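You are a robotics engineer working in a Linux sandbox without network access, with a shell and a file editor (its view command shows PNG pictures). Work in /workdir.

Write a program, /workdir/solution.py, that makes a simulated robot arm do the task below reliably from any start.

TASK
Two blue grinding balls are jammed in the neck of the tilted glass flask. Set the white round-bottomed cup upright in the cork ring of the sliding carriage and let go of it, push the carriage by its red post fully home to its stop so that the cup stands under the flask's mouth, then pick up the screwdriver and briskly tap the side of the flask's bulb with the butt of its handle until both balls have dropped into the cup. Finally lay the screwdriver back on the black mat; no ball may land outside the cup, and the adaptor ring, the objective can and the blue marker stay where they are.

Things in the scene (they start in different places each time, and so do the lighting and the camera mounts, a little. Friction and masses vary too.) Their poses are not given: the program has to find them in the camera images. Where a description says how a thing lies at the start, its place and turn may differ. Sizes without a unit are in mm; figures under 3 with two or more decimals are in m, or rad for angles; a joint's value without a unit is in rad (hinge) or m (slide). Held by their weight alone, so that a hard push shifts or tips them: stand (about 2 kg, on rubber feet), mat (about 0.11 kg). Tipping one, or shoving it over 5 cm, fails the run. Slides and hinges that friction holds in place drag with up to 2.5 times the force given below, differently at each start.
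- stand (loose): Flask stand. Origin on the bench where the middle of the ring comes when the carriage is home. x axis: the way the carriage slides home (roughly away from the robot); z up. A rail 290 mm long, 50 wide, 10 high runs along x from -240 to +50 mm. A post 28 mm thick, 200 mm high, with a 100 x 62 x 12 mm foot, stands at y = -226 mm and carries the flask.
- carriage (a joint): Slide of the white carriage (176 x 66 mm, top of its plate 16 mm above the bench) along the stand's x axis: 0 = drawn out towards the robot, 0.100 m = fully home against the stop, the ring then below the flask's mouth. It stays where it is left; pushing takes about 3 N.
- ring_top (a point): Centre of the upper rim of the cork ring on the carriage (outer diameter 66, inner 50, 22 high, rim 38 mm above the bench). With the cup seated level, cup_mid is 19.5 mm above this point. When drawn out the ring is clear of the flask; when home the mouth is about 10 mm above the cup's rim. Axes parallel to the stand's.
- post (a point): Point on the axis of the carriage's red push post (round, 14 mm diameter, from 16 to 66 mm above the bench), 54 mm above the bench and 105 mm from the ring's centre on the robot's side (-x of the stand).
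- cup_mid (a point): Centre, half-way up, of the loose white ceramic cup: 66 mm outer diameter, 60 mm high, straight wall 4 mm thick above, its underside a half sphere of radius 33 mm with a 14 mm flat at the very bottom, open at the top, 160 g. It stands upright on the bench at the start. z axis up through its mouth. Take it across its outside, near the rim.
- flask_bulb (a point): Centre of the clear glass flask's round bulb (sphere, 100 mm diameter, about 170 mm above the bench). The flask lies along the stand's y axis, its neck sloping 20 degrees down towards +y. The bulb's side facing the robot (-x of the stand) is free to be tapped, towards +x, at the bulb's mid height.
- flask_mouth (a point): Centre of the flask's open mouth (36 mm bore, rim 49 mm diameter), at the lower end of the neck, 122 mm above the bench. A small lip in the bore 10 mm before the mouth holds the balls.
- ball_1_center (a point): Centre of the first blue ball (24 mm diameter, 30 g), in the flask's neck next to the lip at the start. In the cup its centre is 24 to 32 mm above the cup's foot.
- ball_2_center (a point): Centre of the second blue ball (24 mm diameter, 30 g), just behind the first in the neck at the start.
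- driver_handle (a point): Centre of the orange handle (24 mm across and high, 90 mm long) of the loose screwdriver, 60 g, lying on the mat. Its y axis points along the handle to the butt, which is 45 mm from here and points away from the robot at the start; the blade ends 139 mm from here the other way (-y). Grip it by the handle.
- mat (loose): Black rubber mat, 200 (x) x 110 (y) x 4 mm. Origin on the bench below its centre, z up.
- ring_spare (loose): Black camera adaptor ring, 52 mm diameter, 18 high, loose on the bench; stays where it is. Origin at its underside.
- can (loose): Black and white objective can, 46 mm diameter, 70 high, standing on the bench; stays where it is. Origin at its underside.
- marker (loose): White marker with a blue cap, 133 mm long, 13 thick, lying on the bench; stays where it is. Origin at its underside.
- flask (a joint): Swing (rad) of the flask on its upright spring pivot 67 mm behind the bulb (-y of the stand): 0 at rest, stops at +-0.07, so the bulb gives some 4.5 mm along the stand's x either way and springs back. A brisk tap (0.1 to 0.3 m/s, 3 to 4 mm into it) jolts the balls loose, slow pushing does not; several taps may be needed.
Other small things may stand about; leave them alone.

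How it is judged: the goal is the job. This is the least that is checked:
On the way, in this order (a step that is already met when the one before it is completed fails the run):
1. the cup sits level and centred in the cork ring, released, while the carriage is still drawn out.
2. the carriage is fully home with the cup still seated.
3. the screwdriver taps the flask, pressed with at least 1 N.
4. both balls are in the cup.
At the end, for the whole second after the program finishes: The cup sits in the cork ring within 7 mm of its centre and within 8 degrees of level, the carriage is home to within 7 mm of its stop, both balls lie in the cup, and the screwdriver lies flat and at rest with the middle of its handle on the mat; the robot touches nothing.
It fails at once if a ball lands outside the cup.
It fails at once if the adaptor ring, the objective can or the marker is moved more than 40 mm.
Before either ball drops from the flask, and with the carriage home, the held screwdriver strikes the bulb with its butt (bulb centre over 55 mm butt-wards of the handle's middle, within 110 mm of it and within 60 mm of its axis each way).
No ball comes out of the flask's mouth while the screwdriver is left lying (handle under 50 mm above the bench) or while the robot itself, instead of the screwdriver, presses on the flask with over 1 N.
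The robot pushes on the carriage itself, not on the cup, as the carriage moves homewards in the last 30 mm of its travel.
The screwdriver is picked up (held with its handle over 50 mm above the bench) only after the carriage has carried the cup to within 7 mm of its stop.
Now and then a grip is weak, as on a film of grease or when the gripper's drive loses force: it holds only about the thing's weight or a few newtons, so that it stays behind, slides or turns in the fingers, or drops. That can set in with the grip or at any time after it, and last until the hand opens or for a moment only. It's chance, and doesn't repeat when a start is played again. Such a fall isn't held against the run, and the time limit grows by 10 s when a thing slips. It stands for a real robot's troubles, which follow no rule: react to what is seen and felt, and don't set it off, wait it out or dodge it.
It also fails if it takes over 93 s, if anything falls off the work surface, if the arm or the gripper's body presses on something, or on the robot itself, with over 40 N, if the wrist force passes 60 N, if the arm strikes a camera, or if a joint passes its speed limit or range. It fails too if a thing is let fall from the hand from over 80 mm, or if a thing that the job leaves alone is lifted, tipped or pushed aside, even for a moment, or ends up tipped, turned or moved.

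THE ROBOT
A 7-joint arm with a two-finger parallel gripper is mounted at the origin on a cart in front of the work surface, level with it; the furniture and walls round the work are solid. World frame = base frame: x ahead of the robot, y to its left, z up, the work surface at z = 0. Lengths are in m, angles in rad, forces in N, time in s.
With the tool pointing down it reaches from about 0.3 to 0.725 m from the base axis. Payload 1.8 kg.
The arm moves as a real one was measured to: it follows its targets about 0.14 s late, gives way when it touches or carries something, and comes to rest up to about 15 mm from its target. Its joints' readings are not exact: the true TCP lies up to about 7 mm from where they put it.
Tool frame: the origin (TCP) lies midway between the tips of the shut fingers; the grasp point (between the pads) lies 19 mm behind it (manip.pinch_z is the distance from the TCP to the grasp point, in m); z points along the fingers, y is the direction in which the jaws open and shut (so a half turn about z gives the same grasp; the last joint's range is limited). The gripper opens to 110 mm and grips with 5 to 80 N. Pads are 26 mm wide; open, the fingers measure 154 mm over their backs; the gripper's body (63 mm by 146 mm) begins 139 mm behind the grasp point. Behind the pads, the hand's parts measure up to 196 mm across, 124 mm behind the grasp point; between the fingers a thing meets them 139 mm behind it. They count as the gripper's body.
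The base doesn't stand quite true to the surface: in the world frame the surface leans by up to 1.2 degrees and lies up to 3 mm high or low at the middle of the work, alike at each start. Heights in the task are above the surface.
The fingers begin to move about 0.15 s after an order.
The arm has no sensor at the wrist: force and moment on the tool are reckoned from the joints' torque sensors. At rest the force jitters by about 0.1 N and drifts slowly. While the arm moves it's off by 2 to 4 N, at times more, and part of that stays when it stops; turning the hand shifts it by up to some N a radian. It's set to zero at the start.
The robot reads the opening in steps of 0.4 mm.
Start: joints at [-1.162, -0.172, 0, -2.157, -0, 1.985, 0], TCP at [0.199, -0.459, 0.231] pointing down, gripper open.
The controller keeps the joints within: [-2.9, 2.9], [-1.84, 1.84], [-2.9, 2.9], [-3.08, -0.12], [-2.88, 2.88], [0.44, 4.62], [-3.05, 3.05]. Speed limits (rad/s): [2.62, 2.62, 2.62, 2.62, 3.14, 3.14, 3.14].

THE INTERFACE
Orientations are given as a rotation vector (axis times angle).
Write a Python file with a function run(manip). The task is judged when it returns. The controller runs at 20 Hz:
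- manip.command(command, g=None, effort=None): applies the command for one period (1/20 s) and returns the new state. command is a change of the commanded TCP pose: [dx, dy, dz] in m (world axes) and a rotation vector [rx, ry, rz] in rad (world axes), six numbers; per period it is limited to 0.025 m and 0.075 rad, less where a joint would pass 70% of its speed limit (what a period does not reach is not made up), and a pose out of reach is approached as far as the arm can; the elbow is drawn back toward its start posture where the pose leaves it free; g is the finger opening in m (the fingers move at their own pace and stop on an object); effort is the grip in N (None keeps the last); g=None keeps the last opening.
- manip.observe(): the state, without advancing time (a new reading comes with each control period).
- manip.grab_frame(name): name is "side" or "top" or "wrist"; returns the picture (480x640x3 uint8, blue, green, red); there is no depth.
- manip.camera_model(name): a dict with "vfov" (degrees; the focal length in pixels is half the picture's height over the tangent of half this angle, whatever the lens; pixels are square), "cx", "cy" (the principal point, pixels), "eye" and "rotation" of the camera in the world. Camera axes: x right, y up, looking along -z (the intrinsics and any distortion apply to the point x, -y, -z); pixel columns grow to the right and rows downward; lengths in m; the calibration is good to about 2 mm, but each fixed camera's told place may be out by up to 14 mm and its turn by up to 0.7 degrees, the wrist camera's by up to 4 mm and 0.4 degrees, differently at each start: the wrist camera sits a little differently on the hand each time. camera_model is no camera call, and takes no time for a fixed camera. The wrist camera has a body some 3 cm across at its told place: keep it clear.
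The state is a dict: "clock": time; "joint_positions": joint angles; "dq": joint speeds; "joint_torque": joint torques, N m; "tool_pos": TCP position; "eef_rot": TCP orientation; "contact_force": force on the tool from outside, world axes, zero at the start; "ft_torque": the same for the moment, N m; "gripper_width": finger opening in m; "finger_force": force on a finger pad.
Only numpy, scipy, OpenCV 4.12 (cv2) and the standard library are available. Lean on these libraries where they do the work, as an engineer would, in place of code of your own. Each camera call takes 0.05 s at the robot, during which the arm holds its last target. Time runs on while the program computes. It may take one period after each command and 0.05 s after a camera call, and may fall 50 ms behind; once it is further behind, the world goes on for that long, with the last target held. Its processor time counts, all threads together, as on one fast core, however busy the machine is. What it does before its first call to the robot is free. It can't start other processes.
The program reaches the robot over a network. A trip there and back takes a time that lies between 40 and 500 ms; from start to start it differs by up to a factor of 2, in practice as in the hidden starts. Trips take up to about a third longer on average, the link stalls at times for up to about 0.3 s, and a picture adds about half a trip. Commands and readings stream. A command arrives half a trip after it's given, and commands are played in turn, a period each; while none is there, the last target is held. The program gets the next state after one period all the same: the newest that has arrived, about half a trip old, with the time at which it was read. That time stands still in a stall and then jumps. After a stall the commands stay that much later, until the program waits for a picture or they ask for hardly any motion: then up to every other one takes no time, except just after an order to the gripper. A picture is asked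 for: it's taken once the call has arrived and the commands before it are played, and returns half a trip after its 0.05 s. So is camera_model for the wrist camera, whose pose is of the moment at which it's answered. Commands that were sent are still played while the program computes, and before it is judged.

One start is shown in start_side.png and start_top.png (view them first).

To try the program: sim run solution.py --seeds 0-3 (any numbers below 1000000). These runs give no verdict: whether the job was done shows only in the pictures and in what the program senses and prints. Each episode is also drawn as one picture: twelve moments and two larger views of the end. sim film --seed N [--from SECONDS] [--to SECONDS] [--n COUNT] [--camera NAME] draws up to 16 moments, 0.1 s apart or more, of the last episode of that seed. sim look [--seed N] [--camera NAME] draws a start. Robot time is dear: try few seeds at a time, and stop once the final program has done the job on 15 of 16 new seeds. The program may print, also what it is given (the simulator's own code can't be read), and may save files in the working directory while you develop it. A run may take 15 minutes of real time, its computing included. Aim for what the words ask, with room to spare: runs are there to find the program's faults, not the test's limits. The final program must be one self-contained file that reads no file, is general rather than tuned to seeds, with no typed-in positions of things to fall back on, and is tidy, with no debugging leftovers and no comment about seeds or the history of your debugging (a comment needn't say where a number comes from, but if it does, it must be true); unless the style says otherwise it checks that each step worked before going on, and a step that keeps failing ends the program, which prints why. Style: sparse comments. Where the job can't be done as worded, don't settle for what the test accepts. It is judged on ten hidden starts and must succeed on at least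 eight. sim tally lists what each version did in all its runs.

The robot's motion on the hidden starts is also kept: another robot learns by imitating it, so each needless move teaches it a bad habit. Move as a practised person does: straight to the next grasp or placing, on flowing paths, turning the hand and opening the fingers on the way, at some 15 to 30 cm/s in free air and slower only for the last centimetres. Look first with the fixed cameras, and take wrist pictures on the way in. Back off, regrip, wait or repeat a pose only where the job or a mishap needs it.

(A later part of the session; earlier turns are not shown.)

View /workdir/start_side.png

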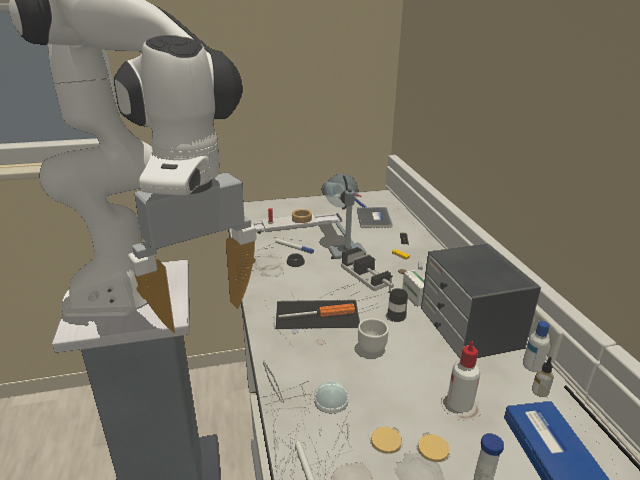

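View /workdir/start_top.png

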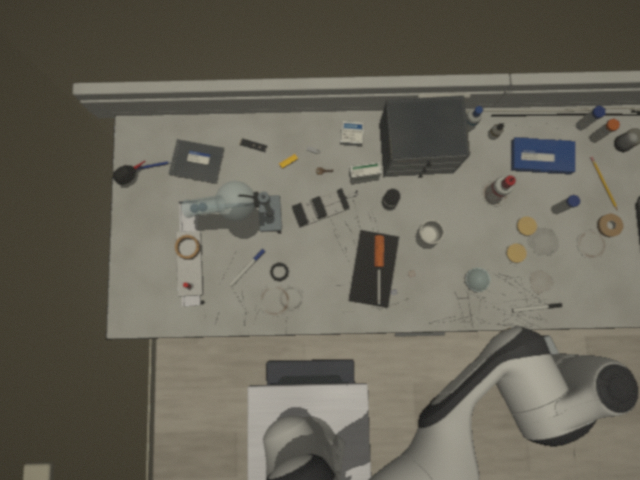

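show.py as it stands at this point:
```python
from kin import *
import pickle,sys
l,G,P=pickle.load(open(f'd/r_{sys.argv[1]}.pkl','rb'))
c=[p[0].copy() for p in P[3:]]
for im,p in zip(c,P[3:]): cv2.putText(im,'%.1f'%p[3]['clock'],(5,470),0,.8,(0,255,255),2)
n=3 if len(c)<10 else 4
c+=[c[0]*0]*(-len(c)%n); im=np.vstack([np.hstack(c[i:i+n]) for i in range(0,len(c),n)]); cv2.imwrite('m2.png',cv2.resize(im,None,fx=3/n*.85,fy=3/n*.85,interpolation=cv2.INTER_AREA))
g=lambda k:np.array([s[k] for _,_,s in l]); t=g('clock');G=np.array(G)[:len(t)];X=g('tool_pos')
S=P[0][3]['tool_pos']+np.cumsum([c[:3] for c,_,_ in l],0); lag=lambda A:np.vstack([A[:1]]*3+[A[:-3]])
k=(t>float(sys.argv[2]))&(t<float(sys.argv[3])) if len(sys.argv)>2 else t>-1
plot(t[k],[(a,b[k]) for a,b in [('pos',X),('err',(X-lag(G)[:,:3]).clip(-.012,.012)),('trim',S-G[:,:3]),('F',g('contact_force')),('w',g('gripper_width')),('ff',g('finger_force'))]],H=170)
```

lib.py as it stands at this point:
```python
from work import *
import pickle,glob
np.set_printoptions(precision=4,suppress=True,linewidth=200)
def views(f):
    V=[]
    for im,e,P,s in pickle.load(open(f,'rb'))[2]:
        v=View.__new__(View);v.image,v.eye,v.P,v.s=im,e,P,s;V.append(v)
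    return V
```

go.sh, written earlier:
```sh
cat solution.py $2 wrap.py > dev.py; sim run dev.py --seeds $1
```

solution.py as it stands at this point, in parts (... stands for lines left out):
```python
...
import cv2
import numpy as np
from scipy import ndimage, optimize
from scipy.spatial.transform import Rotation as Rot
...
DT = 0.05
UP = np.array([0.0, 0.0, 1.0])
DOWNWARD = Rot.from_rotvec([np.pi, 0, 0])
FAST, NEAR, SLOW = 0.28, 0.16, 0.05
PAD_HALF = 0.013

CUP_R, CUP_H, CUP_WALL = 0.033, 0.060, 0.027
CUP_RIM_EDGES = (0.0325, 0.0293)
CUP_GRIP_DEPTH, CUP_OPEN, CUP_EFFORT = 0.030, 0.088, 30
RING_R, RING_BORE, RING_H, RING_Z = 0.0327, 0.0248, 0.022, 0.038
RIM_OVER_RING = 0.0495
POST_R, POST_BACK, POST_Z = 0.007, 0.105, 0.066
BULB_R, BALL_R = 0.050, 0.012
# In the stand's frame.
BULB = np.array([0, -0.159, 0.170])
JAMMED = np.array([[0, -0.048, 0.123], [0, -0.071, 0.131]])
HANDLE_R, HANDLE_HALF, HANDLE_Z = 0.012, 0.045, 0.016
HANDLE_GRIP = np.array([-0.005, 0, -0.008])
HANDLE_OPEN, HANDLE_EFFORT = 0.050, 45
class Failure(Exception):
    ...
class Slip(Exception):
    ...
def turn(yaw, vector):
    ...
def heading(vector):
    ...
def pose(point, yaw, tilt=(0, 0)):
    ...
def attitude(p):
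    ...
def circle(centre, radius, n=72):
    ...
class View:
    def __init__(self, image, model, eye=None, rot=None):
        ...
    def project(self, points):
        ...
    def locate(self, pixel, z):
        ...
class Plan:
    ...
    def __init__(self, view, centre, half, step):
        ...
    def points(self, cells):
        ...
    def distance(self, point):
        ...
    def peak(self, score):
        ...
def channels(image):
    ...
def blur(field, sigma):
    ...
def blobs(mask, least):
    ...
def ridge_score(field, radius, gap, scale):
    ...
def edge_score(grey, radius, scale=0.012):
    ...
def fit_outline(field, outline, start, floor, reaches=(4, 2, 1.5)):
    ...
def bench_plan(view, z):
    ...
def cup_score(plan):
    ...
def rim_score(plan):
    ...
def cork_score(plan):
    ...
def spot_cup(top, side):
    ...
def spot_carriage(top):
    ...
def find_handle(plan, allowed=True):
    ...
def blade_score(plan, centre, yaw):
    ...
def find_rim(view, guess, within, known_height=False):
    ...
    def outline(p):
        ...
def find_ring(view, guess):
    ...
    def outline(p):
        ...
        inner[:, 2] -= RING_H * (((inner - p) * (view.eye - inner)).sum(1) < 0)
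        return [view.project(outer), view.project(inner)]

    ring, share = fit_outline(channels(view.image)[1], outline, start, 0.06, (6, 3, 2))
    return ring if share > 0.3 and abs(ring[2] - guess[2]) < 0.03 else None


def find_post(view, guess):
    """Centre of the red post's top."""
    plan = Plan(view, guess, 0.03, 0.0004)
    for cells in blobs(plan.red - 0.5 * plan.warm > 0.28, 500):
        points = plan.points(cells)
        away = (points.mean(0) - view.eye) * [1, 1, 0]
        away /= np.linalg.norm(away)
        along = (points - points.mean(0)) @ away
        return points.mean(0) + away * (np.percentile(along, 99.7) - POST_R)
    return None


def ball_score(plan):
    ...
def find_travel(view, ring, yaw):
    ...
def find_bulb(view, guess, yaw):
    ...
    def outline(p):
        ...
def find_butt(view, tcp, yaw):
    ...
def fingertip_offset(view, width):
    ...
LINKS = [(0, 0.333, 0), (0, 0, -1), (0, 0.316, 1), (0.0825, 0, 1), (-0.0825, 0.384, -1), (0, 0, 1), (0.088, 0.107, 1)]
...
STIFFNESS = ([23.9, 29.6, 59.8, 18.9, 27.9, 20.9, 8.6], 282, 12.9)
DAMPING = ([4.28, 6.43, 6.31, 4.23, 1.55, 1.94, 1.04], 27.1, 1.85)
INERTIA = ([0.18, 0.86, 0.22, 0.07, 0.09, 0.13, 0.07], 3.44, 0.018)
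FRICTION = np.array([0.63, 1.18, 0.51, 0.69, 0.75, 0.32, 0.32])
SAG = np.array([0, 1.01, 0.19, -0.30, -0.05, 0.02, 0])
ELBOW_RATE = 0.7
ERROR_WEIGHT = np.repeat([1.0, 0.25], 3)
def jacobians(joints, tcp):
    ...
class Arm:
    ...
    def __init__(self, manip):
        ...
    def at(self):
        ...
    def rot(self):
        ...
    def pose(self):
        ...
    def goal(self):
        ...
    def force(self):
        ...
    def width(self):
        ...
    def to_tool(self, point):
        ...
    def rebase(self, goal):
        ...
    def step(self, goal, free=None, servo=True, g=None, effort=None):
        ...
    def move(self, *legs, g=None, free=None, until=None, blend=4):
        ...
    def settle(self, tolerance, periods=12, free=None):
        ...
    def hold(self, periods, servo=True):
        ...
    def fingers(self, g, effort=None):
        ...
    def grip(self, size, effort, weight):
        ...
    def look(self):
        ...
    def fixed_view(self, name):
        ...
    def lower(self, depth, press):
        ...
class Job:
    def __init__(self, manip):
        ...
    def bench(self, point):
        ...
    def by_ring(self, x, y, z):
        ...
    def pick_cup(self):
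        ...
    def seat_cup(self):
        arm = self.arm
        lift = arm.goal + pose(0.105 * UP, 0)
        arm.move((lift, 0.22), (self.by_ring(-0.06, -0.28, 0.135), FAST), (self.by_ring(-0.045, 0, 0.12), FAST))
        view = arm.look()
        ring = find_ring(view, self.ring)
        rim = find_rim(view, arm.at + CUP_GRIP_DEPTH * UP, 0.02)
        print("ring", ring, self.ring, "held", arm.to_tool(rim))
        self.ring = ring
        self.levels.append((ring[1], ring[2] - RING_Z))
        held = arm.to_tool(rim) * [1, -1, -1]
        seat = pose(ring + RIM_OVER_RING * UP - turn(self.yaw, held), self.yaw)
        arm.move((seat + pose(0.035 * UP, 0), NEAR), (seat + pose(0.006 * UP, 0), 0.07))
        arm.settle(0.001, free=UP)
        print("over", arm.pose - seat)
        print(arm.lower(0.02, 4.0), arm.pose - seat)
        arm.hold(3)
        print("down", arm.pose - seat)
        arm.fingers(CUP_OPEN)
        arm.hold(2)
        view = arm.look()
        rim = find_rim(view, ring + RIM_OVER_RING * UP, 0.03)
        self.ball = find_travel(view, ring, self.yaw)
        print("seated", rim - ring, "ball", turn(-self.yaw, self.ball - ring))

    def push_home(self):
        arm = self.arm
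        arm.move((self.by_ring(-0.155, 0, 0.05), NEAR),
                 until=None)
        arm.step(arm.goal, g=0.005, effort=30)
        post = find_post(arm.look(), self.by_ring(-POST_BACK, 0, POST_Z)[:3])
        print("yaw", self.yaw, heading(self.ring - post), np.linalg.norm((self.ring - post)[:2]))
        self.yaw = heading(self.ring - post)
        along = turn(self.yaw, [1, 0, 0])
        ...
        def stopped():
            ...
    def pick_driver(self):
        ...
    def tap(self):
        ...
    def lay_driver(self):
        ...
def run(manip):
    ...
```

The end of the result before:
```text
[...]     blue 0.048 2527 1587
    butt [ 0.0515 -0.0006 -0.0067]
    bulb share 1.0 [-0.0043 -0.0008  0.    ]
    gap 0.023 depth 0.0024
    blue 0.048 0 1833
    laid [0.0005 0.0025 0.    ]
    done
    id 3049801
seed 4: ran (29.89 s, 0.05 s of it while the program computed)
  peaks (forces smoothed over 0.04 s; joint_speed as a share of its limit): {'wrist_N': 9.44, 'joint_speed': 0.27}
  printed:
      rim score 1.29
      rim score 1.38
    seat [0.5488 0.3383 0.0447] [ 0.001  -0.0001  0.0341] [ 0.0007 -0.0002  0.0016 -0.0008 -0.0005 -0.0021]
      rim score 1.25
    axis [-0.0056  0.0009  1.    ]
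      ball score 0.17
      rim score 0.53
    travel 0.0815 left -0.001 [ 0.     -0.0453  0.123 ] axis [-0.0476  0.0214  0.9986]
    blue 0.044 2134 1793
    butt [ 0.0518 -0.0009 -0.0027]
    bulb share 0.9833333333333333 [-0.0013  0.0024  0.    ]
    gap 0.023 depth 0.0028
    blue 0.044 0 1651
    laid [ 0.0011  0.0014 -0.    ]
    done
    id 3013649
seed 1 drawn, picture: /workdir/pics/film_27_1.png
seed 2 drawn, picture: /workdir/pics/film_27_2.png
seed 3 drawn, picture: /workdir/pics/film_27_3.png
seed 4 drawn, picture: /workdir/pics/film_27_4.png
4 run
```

```bash
cd /workdir; python3 show.py 3049801; cp m2.png m3.png; cp m.png m4.png; python3 show.py 3049801 7 15
```

View /workdir/m3.png

View /workdir/m4.png

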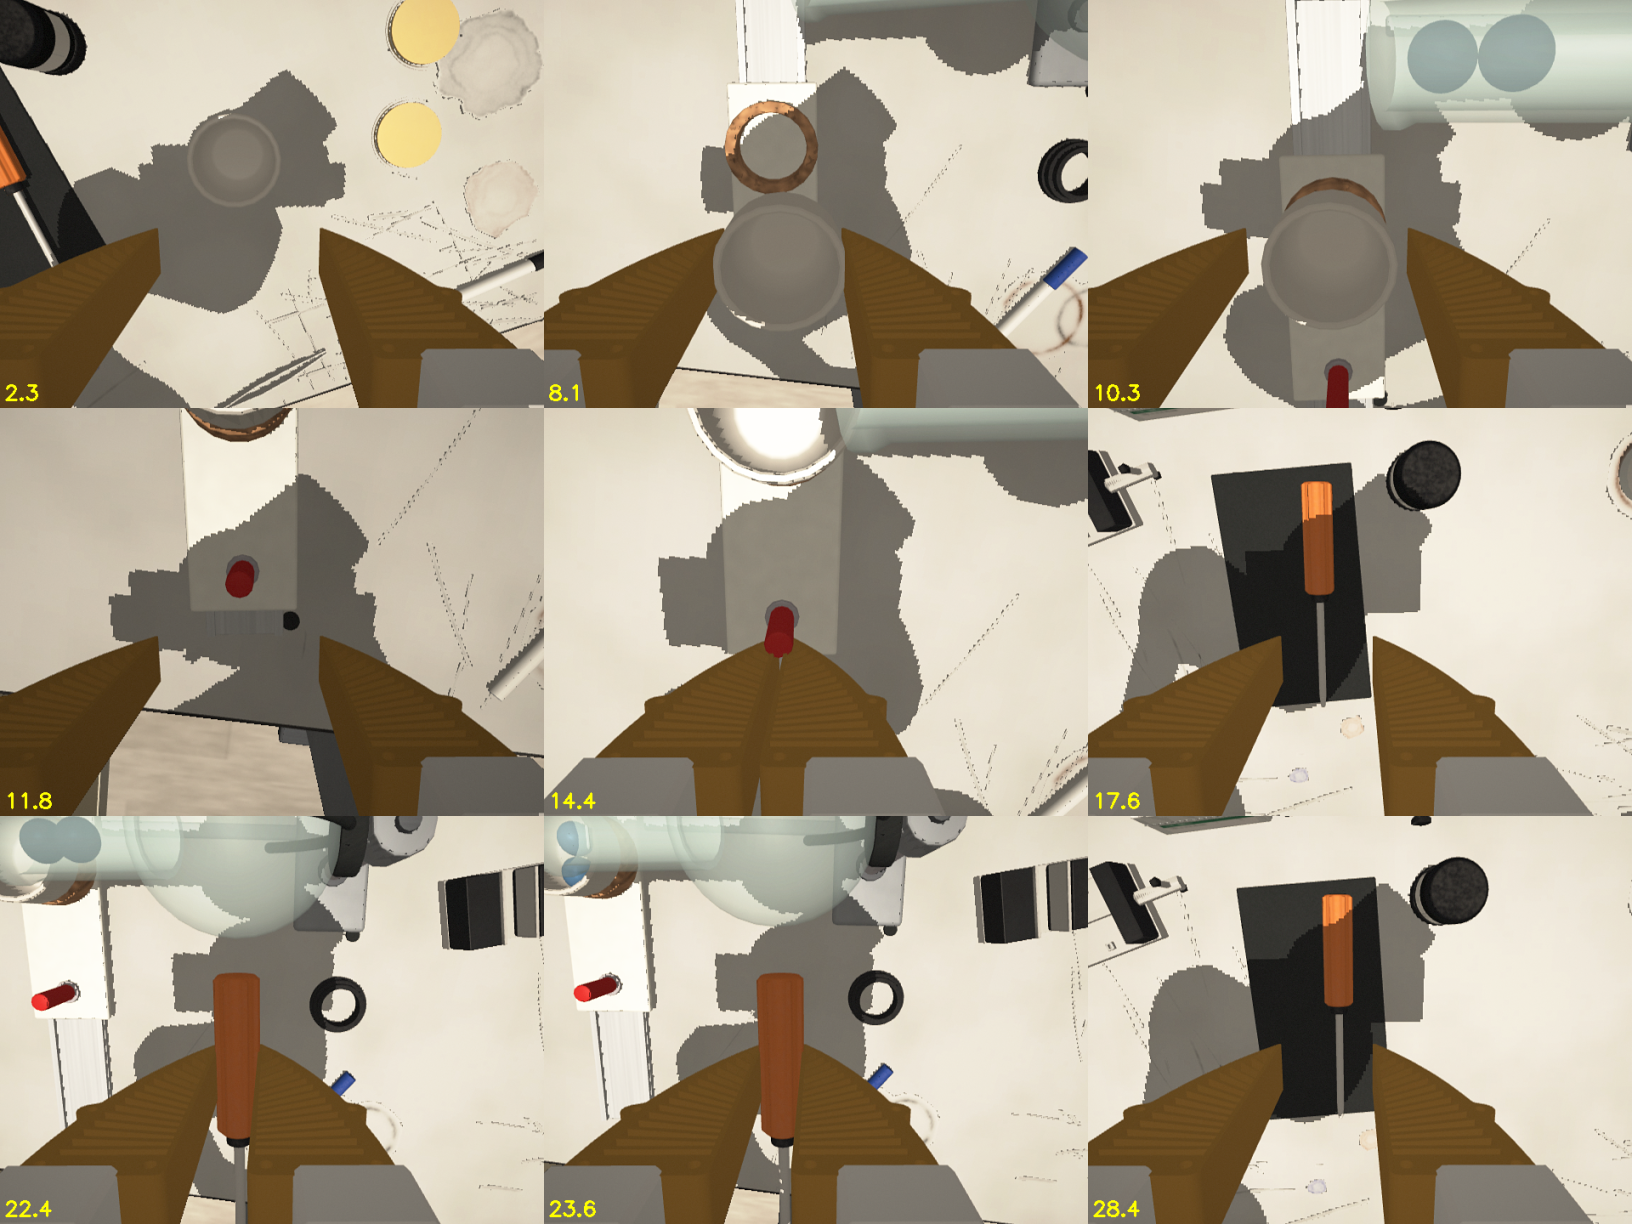

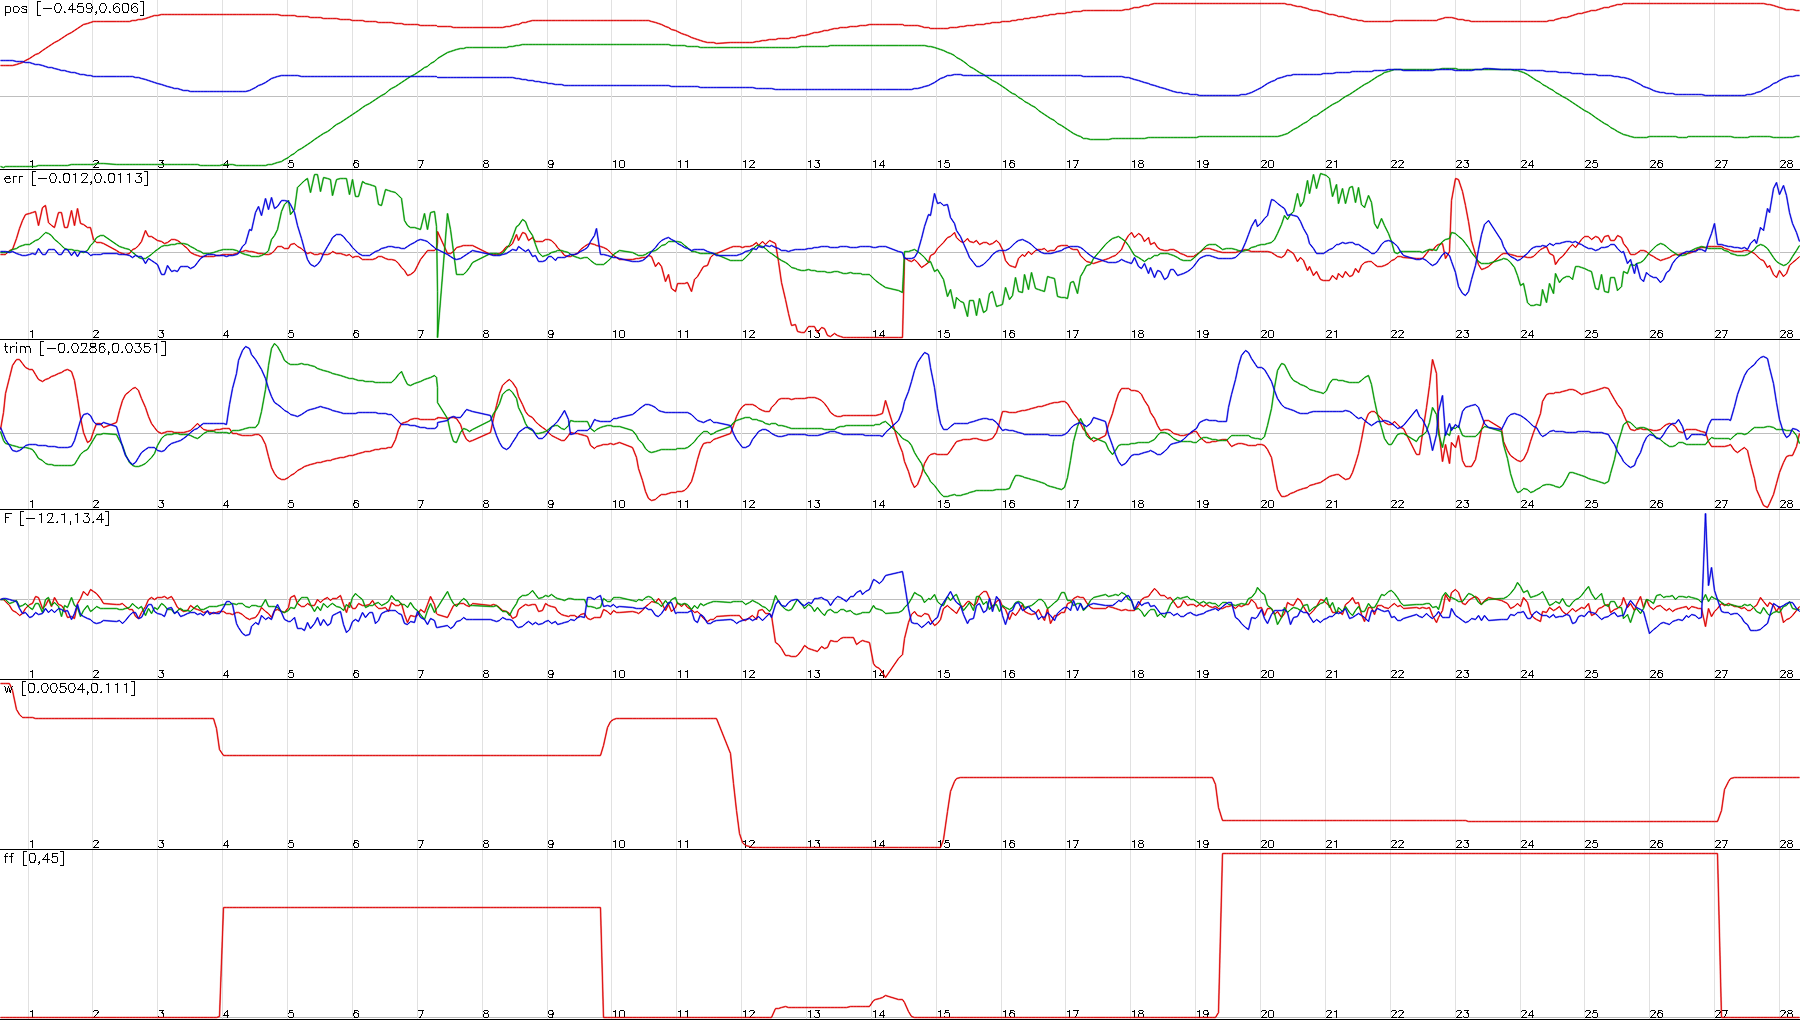

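```bash
cd /workdir; cat > t10.py <<'E'
from lib import *
def front(view,ring,yaw):
    def outline(p):
        a=yaw+np.linspace(-1.05,1.05,50)
        return [view.project(np.r_[p,ring[2]-RING_H]+RING_R*np.c_[np.cos(a),np.sin(a),0*a])]
    return fit_outline(channels(view.image)[1],outline,ring[:2],.06,(8,4,2))
for f in sorted(glob.glob('d/r_*'))+['d/id_a.pkl']:
    V=views(f);s=V[5].s;yaw=heading(Rot.from_rotvec(s['eef_rot']).apply([1,0,0]))
    ring=find_ring(V[4],np.r_[s['tool_pos'][:2],.04]);p,sh=front(V[5],ring,yaw)
    print(f,ring,(p-ring[:2])*1e3,sh,find_cup_axis(V[5],ring),find_cup_axis(V[5],np.r_[p,ring[2]]))
    l=pickle.load(open(f,'rb'))[0];g=[s for _,_,s in l if s['finger_force']>40][2]
    c=np.r_[g['tool_pos'][:2],0.004];pl=Plan(V[8],c,.12,.0005);g8=pl.grey
    b=blobs(cv2.morphologyEx((g8<np.percentile(g8,80)-1.15).astype(np.uint8),cv2.MORPH_OPEN,np.ones((3,3))),2000)
    pts=pl.points(np.vstack([x for x in b if len(x)>9000]));pts=pts[pts[:,0]>c[0]-.03]
    r=cv2.minAreaRect((pts[:,:2]*1e3).astype(np.float32))[1];w=min(r,key=lambda x:abs(x-110))+.5
    print('   grip',g['tool_pos'],g['gripper_width'],r,'mat z',V[8].eye[2]-(V[8].eye[2]-.004)*110/w)
E
python3 t10.py | grep -v "rim score"
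```

```text
d/r_2906324.pkl [0.5223 0.375  0.0475] [-1.195   1.5425] 0.98 [-0.016   0.0008  0.9999] [ 0.0084 -0.0546  0.9985]
   grip [ 0.5171 -0.1589  0.0081] 0.0216 (109.73033905029297, 99.73812103271484) mat z 0.00472590463057998
d/r_2975053.pkl [0.5411 0.3075 0.0473] [-1.3792  1.4277] 1.0 [-0.024   0.0099  0.9997] [ 0.0227 -0.0435  0.9988]
   grip [ 0.5056 -0.2472  0.008 ] 0.020880000000000003 (80.48839569091797, 86.791259765625) mat z -0.08616052995717016
d/r_3013649.pkl [0.5488 0.3383 0.0447] [-0.6434  1.4872] 0.98 [-0.0051  0.0011  1.    ] [ 0.0154 -0.0632  0.9979]
   grip [ 0.5301 -0.1859  0.0051] 0.02196 (108.24639129638672, 94.81473541259766) mat z 6.04516586404924e-05
d/r_3049801.pkl [0.4949 0.3389 0.0486] [-0.1405 -0.4908] 1.0 [ 0.0149 -0.0918  0.9957] [ 0.0207 -0.07    0.9973]
   grip [ 0.6055 -0.2632  0.0076] 0.02196 (98.61870574951172, 111.23680114746094) mat z 0.009400556791070602
d/r_3075775.pkl [0.5136 0.3431 0.049 ] [-0.8203  0.9871] 0.98 [-0.0057 -0.04    0.9992] [ 0.0207 -0.0789  0.9967]
   grip [ 0.5717 -0.2389  0.0065] 0.02196 (110.29004669189453, 93.9924545288086) mat z 0.00640015310777331
d/id_a.pkl [0.5136 0.3434 0.0484] [-0.6976  0.6608] 0.98 [-0.1194 -0.1157  0.9861] [-0.0977 -0.1398  0.9853]
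   grip [ 0.5737 -0.2381  0.0049] 0.02196 (110.20649719238281, 92.00321197509766) mat z 0.006086942131750872
```

```bash
cd /workdir; python3 - <<'E'
s=open('work.py').read()
def rep(a,b):
    global s
    assert a in s,a
    s=s.replace(a,b)
rep('''def find_post(''','''def refine_ring(view, ring, yaw, up):
    """The ring's centre from the front of its foot, which still shows beside the cup."""
    a = yaw + np.linspace(-1.05, 1.05, 50)
    arc = ring - RING_H * up + RING_FOOT_R * np.c_[np.cos(a), np.sin(a), 0 * a]
    offset, share = fit_outline(channels(view.image)[1], lambda p: [view.project(arc + np.r_[p, 0])],
                                [0, 0], 0.06, (8, 4, 2))
    print("  ring offset", offset, share)  # DBG
    return ring + np.r_[offset, 0] if share > 0.7 and np.linalg.norm(offset) < 0.005 else ring


def find_post(''')
rep("RING_R, RING_BORE, RING_H, RING_Z = 0.0327, 0.0248,","RING_R, RING_FOOT_R, RING_BORE, RING_H, RING_Z = 0.0327, 0.0323, 0.0248,")
i=s.index("        view = arm.look()\n        ring = find_ring");j=s.index("        arm.fingers(CUP_OPEN)")
s=s[:i]+'''        view = arm.look()
        self.ring = find_ring(view, self.ring)
        if self.ring is None:
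            raise Failure("the wrist camera does not see the cork ring")
        self.levels["ring"] = (self.ring[1], self.ring[2] - RING_Z)
        seat = self.seat_pose(view)
        arm.move((shift(seat, 0.035 * UP), NEAR), (shift(seat, 0.009 * UP), 0.09))
        view = arm.look()
        self.ring = refine_ring(view, self.ring, self.yaw, self.up)
        seat = self.seat_pose(view)
        arm.move((shift(seat, 0.004 * UP), 0.03), blend=1)
        arm.settle(0.0008, free=UP)
        arm.lower(0.025, 3.5)
        print("seat", self.ring, arm.pose - seat)  # DBG
'''+s[j:]
rep('''    def place_cup(self):''','''    def seat_pose(self, view):
        """Where the hand seats the cup, given how the cup hangs in the fingers."""
        arm = self.arm
        rim = find_rim(view, arm.at + (CUP_GRIP_DEPTH - 0.006) * UP, 0.02)
        held = CUP_GRIP_DEPTH * UP if rim is None else DOWNWARD.apply(arm.to_tool(rim))
        print("  held", held)  # DBG
        return pose(self.ring + RIM_OVER_RING * self.up - turn(self.yaw, held), self.yaw)

    def place_cup(self):''')
rep('''    def stand(self''','''    @property
    def up(self):
        """The bench's normal."""
        (y0, z0), (y1, z1) = self.levels.values()
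        return np.array([0, -(z1 - z0) / (y1 - y0), 1]) if abs(y1 - y0) > 0.3 else UP

    def stand(self''')
rep('''            axis = find_cup_axis(view, self.ring)
''','''            self.ring = refine_ring(view, self.ring, self.yaw, self.up)
            axis = find_cup_axis(view, self.ring)
''')
rep("axis[2] > np.cos(LEVEL)","np.linalg.norm(axis - self.up) < LEVEL")
rep('print("axis", axis)','print("axis", axis, axis is not None and np.degrees(np.linalg.norm(axis - self.up)))')
rep("np.radians(5.5)","np.radians(5)")
open('work.py','w').write(s)
E
cat > injA.py <<'E'
_st={'n':0,'k':0,'done':set()}
PLAN={3075775:{'cup':32,'drv':30},2975053:{'cup':3,'drv':57},2906324:{'cup':66,'drv':6}}
def inject(s,g,effort):
    if not s.log: return g,effort
    st=s.log[-1][2]
    if _st['k']>0:
        _st['k']-=1
        return (0.0 if _st['k']==0 else None),None
    _st['n']=_st['n']+1 if st['finger_force']>20 else 0
    what='cup' if st['gripper_width']>.05 else 'drv'
    if what not in _st['done'] and _st['n']==PLAN.get(s.id,{}).get(what,-1):
        _st['done'].add(what);_st['k']=4;print('INJECT',what,st['clock'],st['tool_pos']);return st['gripper_width']+.004,None
    return g,effort
E
sh go.sh 0-2 injA.py
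```

```text
seed 0: ran (44.52 s, 0.05 s of it while the program computed)
  peaks (forces smoothed over 0.04 s; joint_speed as a share of its limit): {'wrist_N': 9.15, 'joint_speed': 0.3}
  printed:
      rim score 1.47
    INJECT cup 5.3083 [ 0.4758 -0.2085  0.1275]
    the cup slipped from the fingers
      rim score 1.35
      rim score 1.32
      rim score 1.35
      rim score 1.47
      rim score 1.47
      rim score 1.48
      rim score 1.49
      rim score 1.46
      rim score 1.22
      held [ 0.0003 -0.0007  0.0292]
      ring offset [-0.0003  0.0004] 0.96
      rim score 1.21
      held [ 0.0002 -0.0006  0.029 ]
    seat [0.5133 0.3437 0.0491] [ 0.0002 -0.0002 -0.0007 -0.002  -0.001  -0.003 ]
      ring offset [-0.0001  0.0001] 0.94
      rim score 1.32
    axis [-0.     -0.0486  0.9988] 1.7833132071808127
      ball score 0.15
      rim score 0.61
    travel 0.0831 left -0.0015 [-0.     -0.0472  0.123 ] axis [-0.0632 -0.0608  0.9961]
    INJECT drv 26.375 [ 0.513  -0.0977  0.1433]
    the screwdriver slipped from the fingers
    the screwdriver slipped from the fingers
    blue 0.047 2428 1664
    butt [ 0.0507 -0.0008 -0.0014]
    bulb share 0.9833333333333333 [-0.0032  0.0002  0.    ]
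    gap 0.023 depth 0.0028
    blue 0.047 0 1645
    laid [ 0.      0.0018 -0.    ]
    done
    id 3075775
seed 1: ran (38.93 s)
  peaks (forces smoothed over 0.04 s; joint_speed as a share of its limit): {'wrist_N': 11.69, 'joint_speed': 0.36}
  printed:
      rim score 1.38
    INJECT cup 4.4833 [ 0.6027 -0.4005  0.0271]
    the cup slipped from the fingers
      rim score 1.37
      rim score 1.37
      rim score 1.42
      held [ 0.0006 -0.0007  0.0312]
      ring offset [-0.0006  0.0006] 0.94
      rim score 1.41
      held [ 0.0007 -0.0007  0.0316]
    seat [0.5405 0.3082 0.0473] [ 0.0006 -0.0001  0.0014 -0.0018 -0.0016 -0.002 ]
      ring offset [-0.0002  0.0004] 0.92
      rim score 1.43
    axis [ 0.0124 -0.0515  0.9986] 2.1677587732862658
      ball score 0.16
      rim score 0.62
    travel 0.0836 left -0.0023 [ 0.     -0.0475  0.123 ] axis [-0.0156 -0.0998  0.9949]
    blue 0.051 2355 1653
    butt [ 0.0517 -0.0009 -0.0046]
    bulb share 1.0 [-0.0051 -0.0003  0.    ]
    INJECT drv 26.525 [0.5497 0.1439 0.1705]
    the screwdriver slipped from the fingers
    blue 0.051 2271 1682
    butt [ 0.05   -0.0012 -0.0046]
    bulb share 1.0 [-0.0051  0.0004  0.    ]
    gap 0.023 depth 0.0029
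    blue 0.051 0 1373
    laid [0.    0.002 0.   ]
    done
    id 2975053
seed 2: ran (50.93 s)
  peaks (forces smoothed over 0.04 s; joint_speed as a share of its limit): {'wrist_N': 9.33, 'joint_speed': 0.39}
  printed:
      rim score 1.45
    INJECT cup 7.1583 [0.4831 0.322  0.1263]
      rim score 0.36
      held [0.   0.   0.03]
    the cup slipped from the fingers
      rim score 0.63
      rim score 0.65
      rim score 0.66
      rim score 0.62
      rim score 0.62
    the cup slipped from the fingers
      rim score 0.69
      rim score 0.71
      rim score 0.66
      held [0.0018 0.0058 0.0448]
      ring offset [-0.0002 -0.0004] 0.94
      rim score 0.65
      held [-0.0083  0.0049  0.0263]
    seat [0.522  0.3767 0.0487] [ 0.0004  0.0001 -0.0102 -0.001  -0.0005 -0.0035]
      ring offset [-0.0001 -0.0003] 0.94
      rim score 0.73
    axis [-0.127   0.3511  0.9277] 22.700260795531594
    the cup does not sit level in the ring
      rim score 1.32
      held [-0.0016  0.0007  0.0293]
      ring offset [-0.0002  0.0016] 0.94
      rim score 1.28
      held [-0.0018  0.0006  0.0292]
    seat [0.5217 0.3768 0.0474] [ 0.0003  0.0002  0.0004 -0.0013 -0.0016  0.0022]
      ring offset [-0.0001 -0.0001] 0.94
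      rim score 1.34
    axis [-0.01    0.0276  0.9996] 2.5334854107524043
      ball score 0.16
      rim score 0.66
    travel 0.0879 left -0.0013 [ 0.     -0.0472  0.123 ] axis [-0.0327  0.0095  0.9994]
    INJECT drv 37.0083 [ 0.5166 -0.1596  0.009 ]
    the screwdriver slipped from the fingers
    blue 0.044 2691 1483
    butt [ 0.0503 -0.0013 -0.001 ]
    bulb share 0.85 [-0.0023 -0.0006  0.    ]
    gap 0.023 depth 0.0022
    blue 0.044 0 2200
    laid [ 0.0005  0.001  -0.    ]
    done
    id 2906324
seed 0 drawn, picture: /workdir/pics/film_30_0.png
seed 1 drawn, picture: /workdir/pics/film_30_1.png
seed 2 drawn, picture: /workdir/pics/film_30_2.png
3 run
```

```bash
cd /workdir; cp d/r_2906324.pkl d/inj2.pkl; cp d/r_3075775.pkl d/inj0.pkl; python3 show.py 2906324; cp m2.png m3.png; python3 show.py 3075775 20 44
```

View /workdir/m3.png

View /workdir/m2.png

View /workdir/m.png

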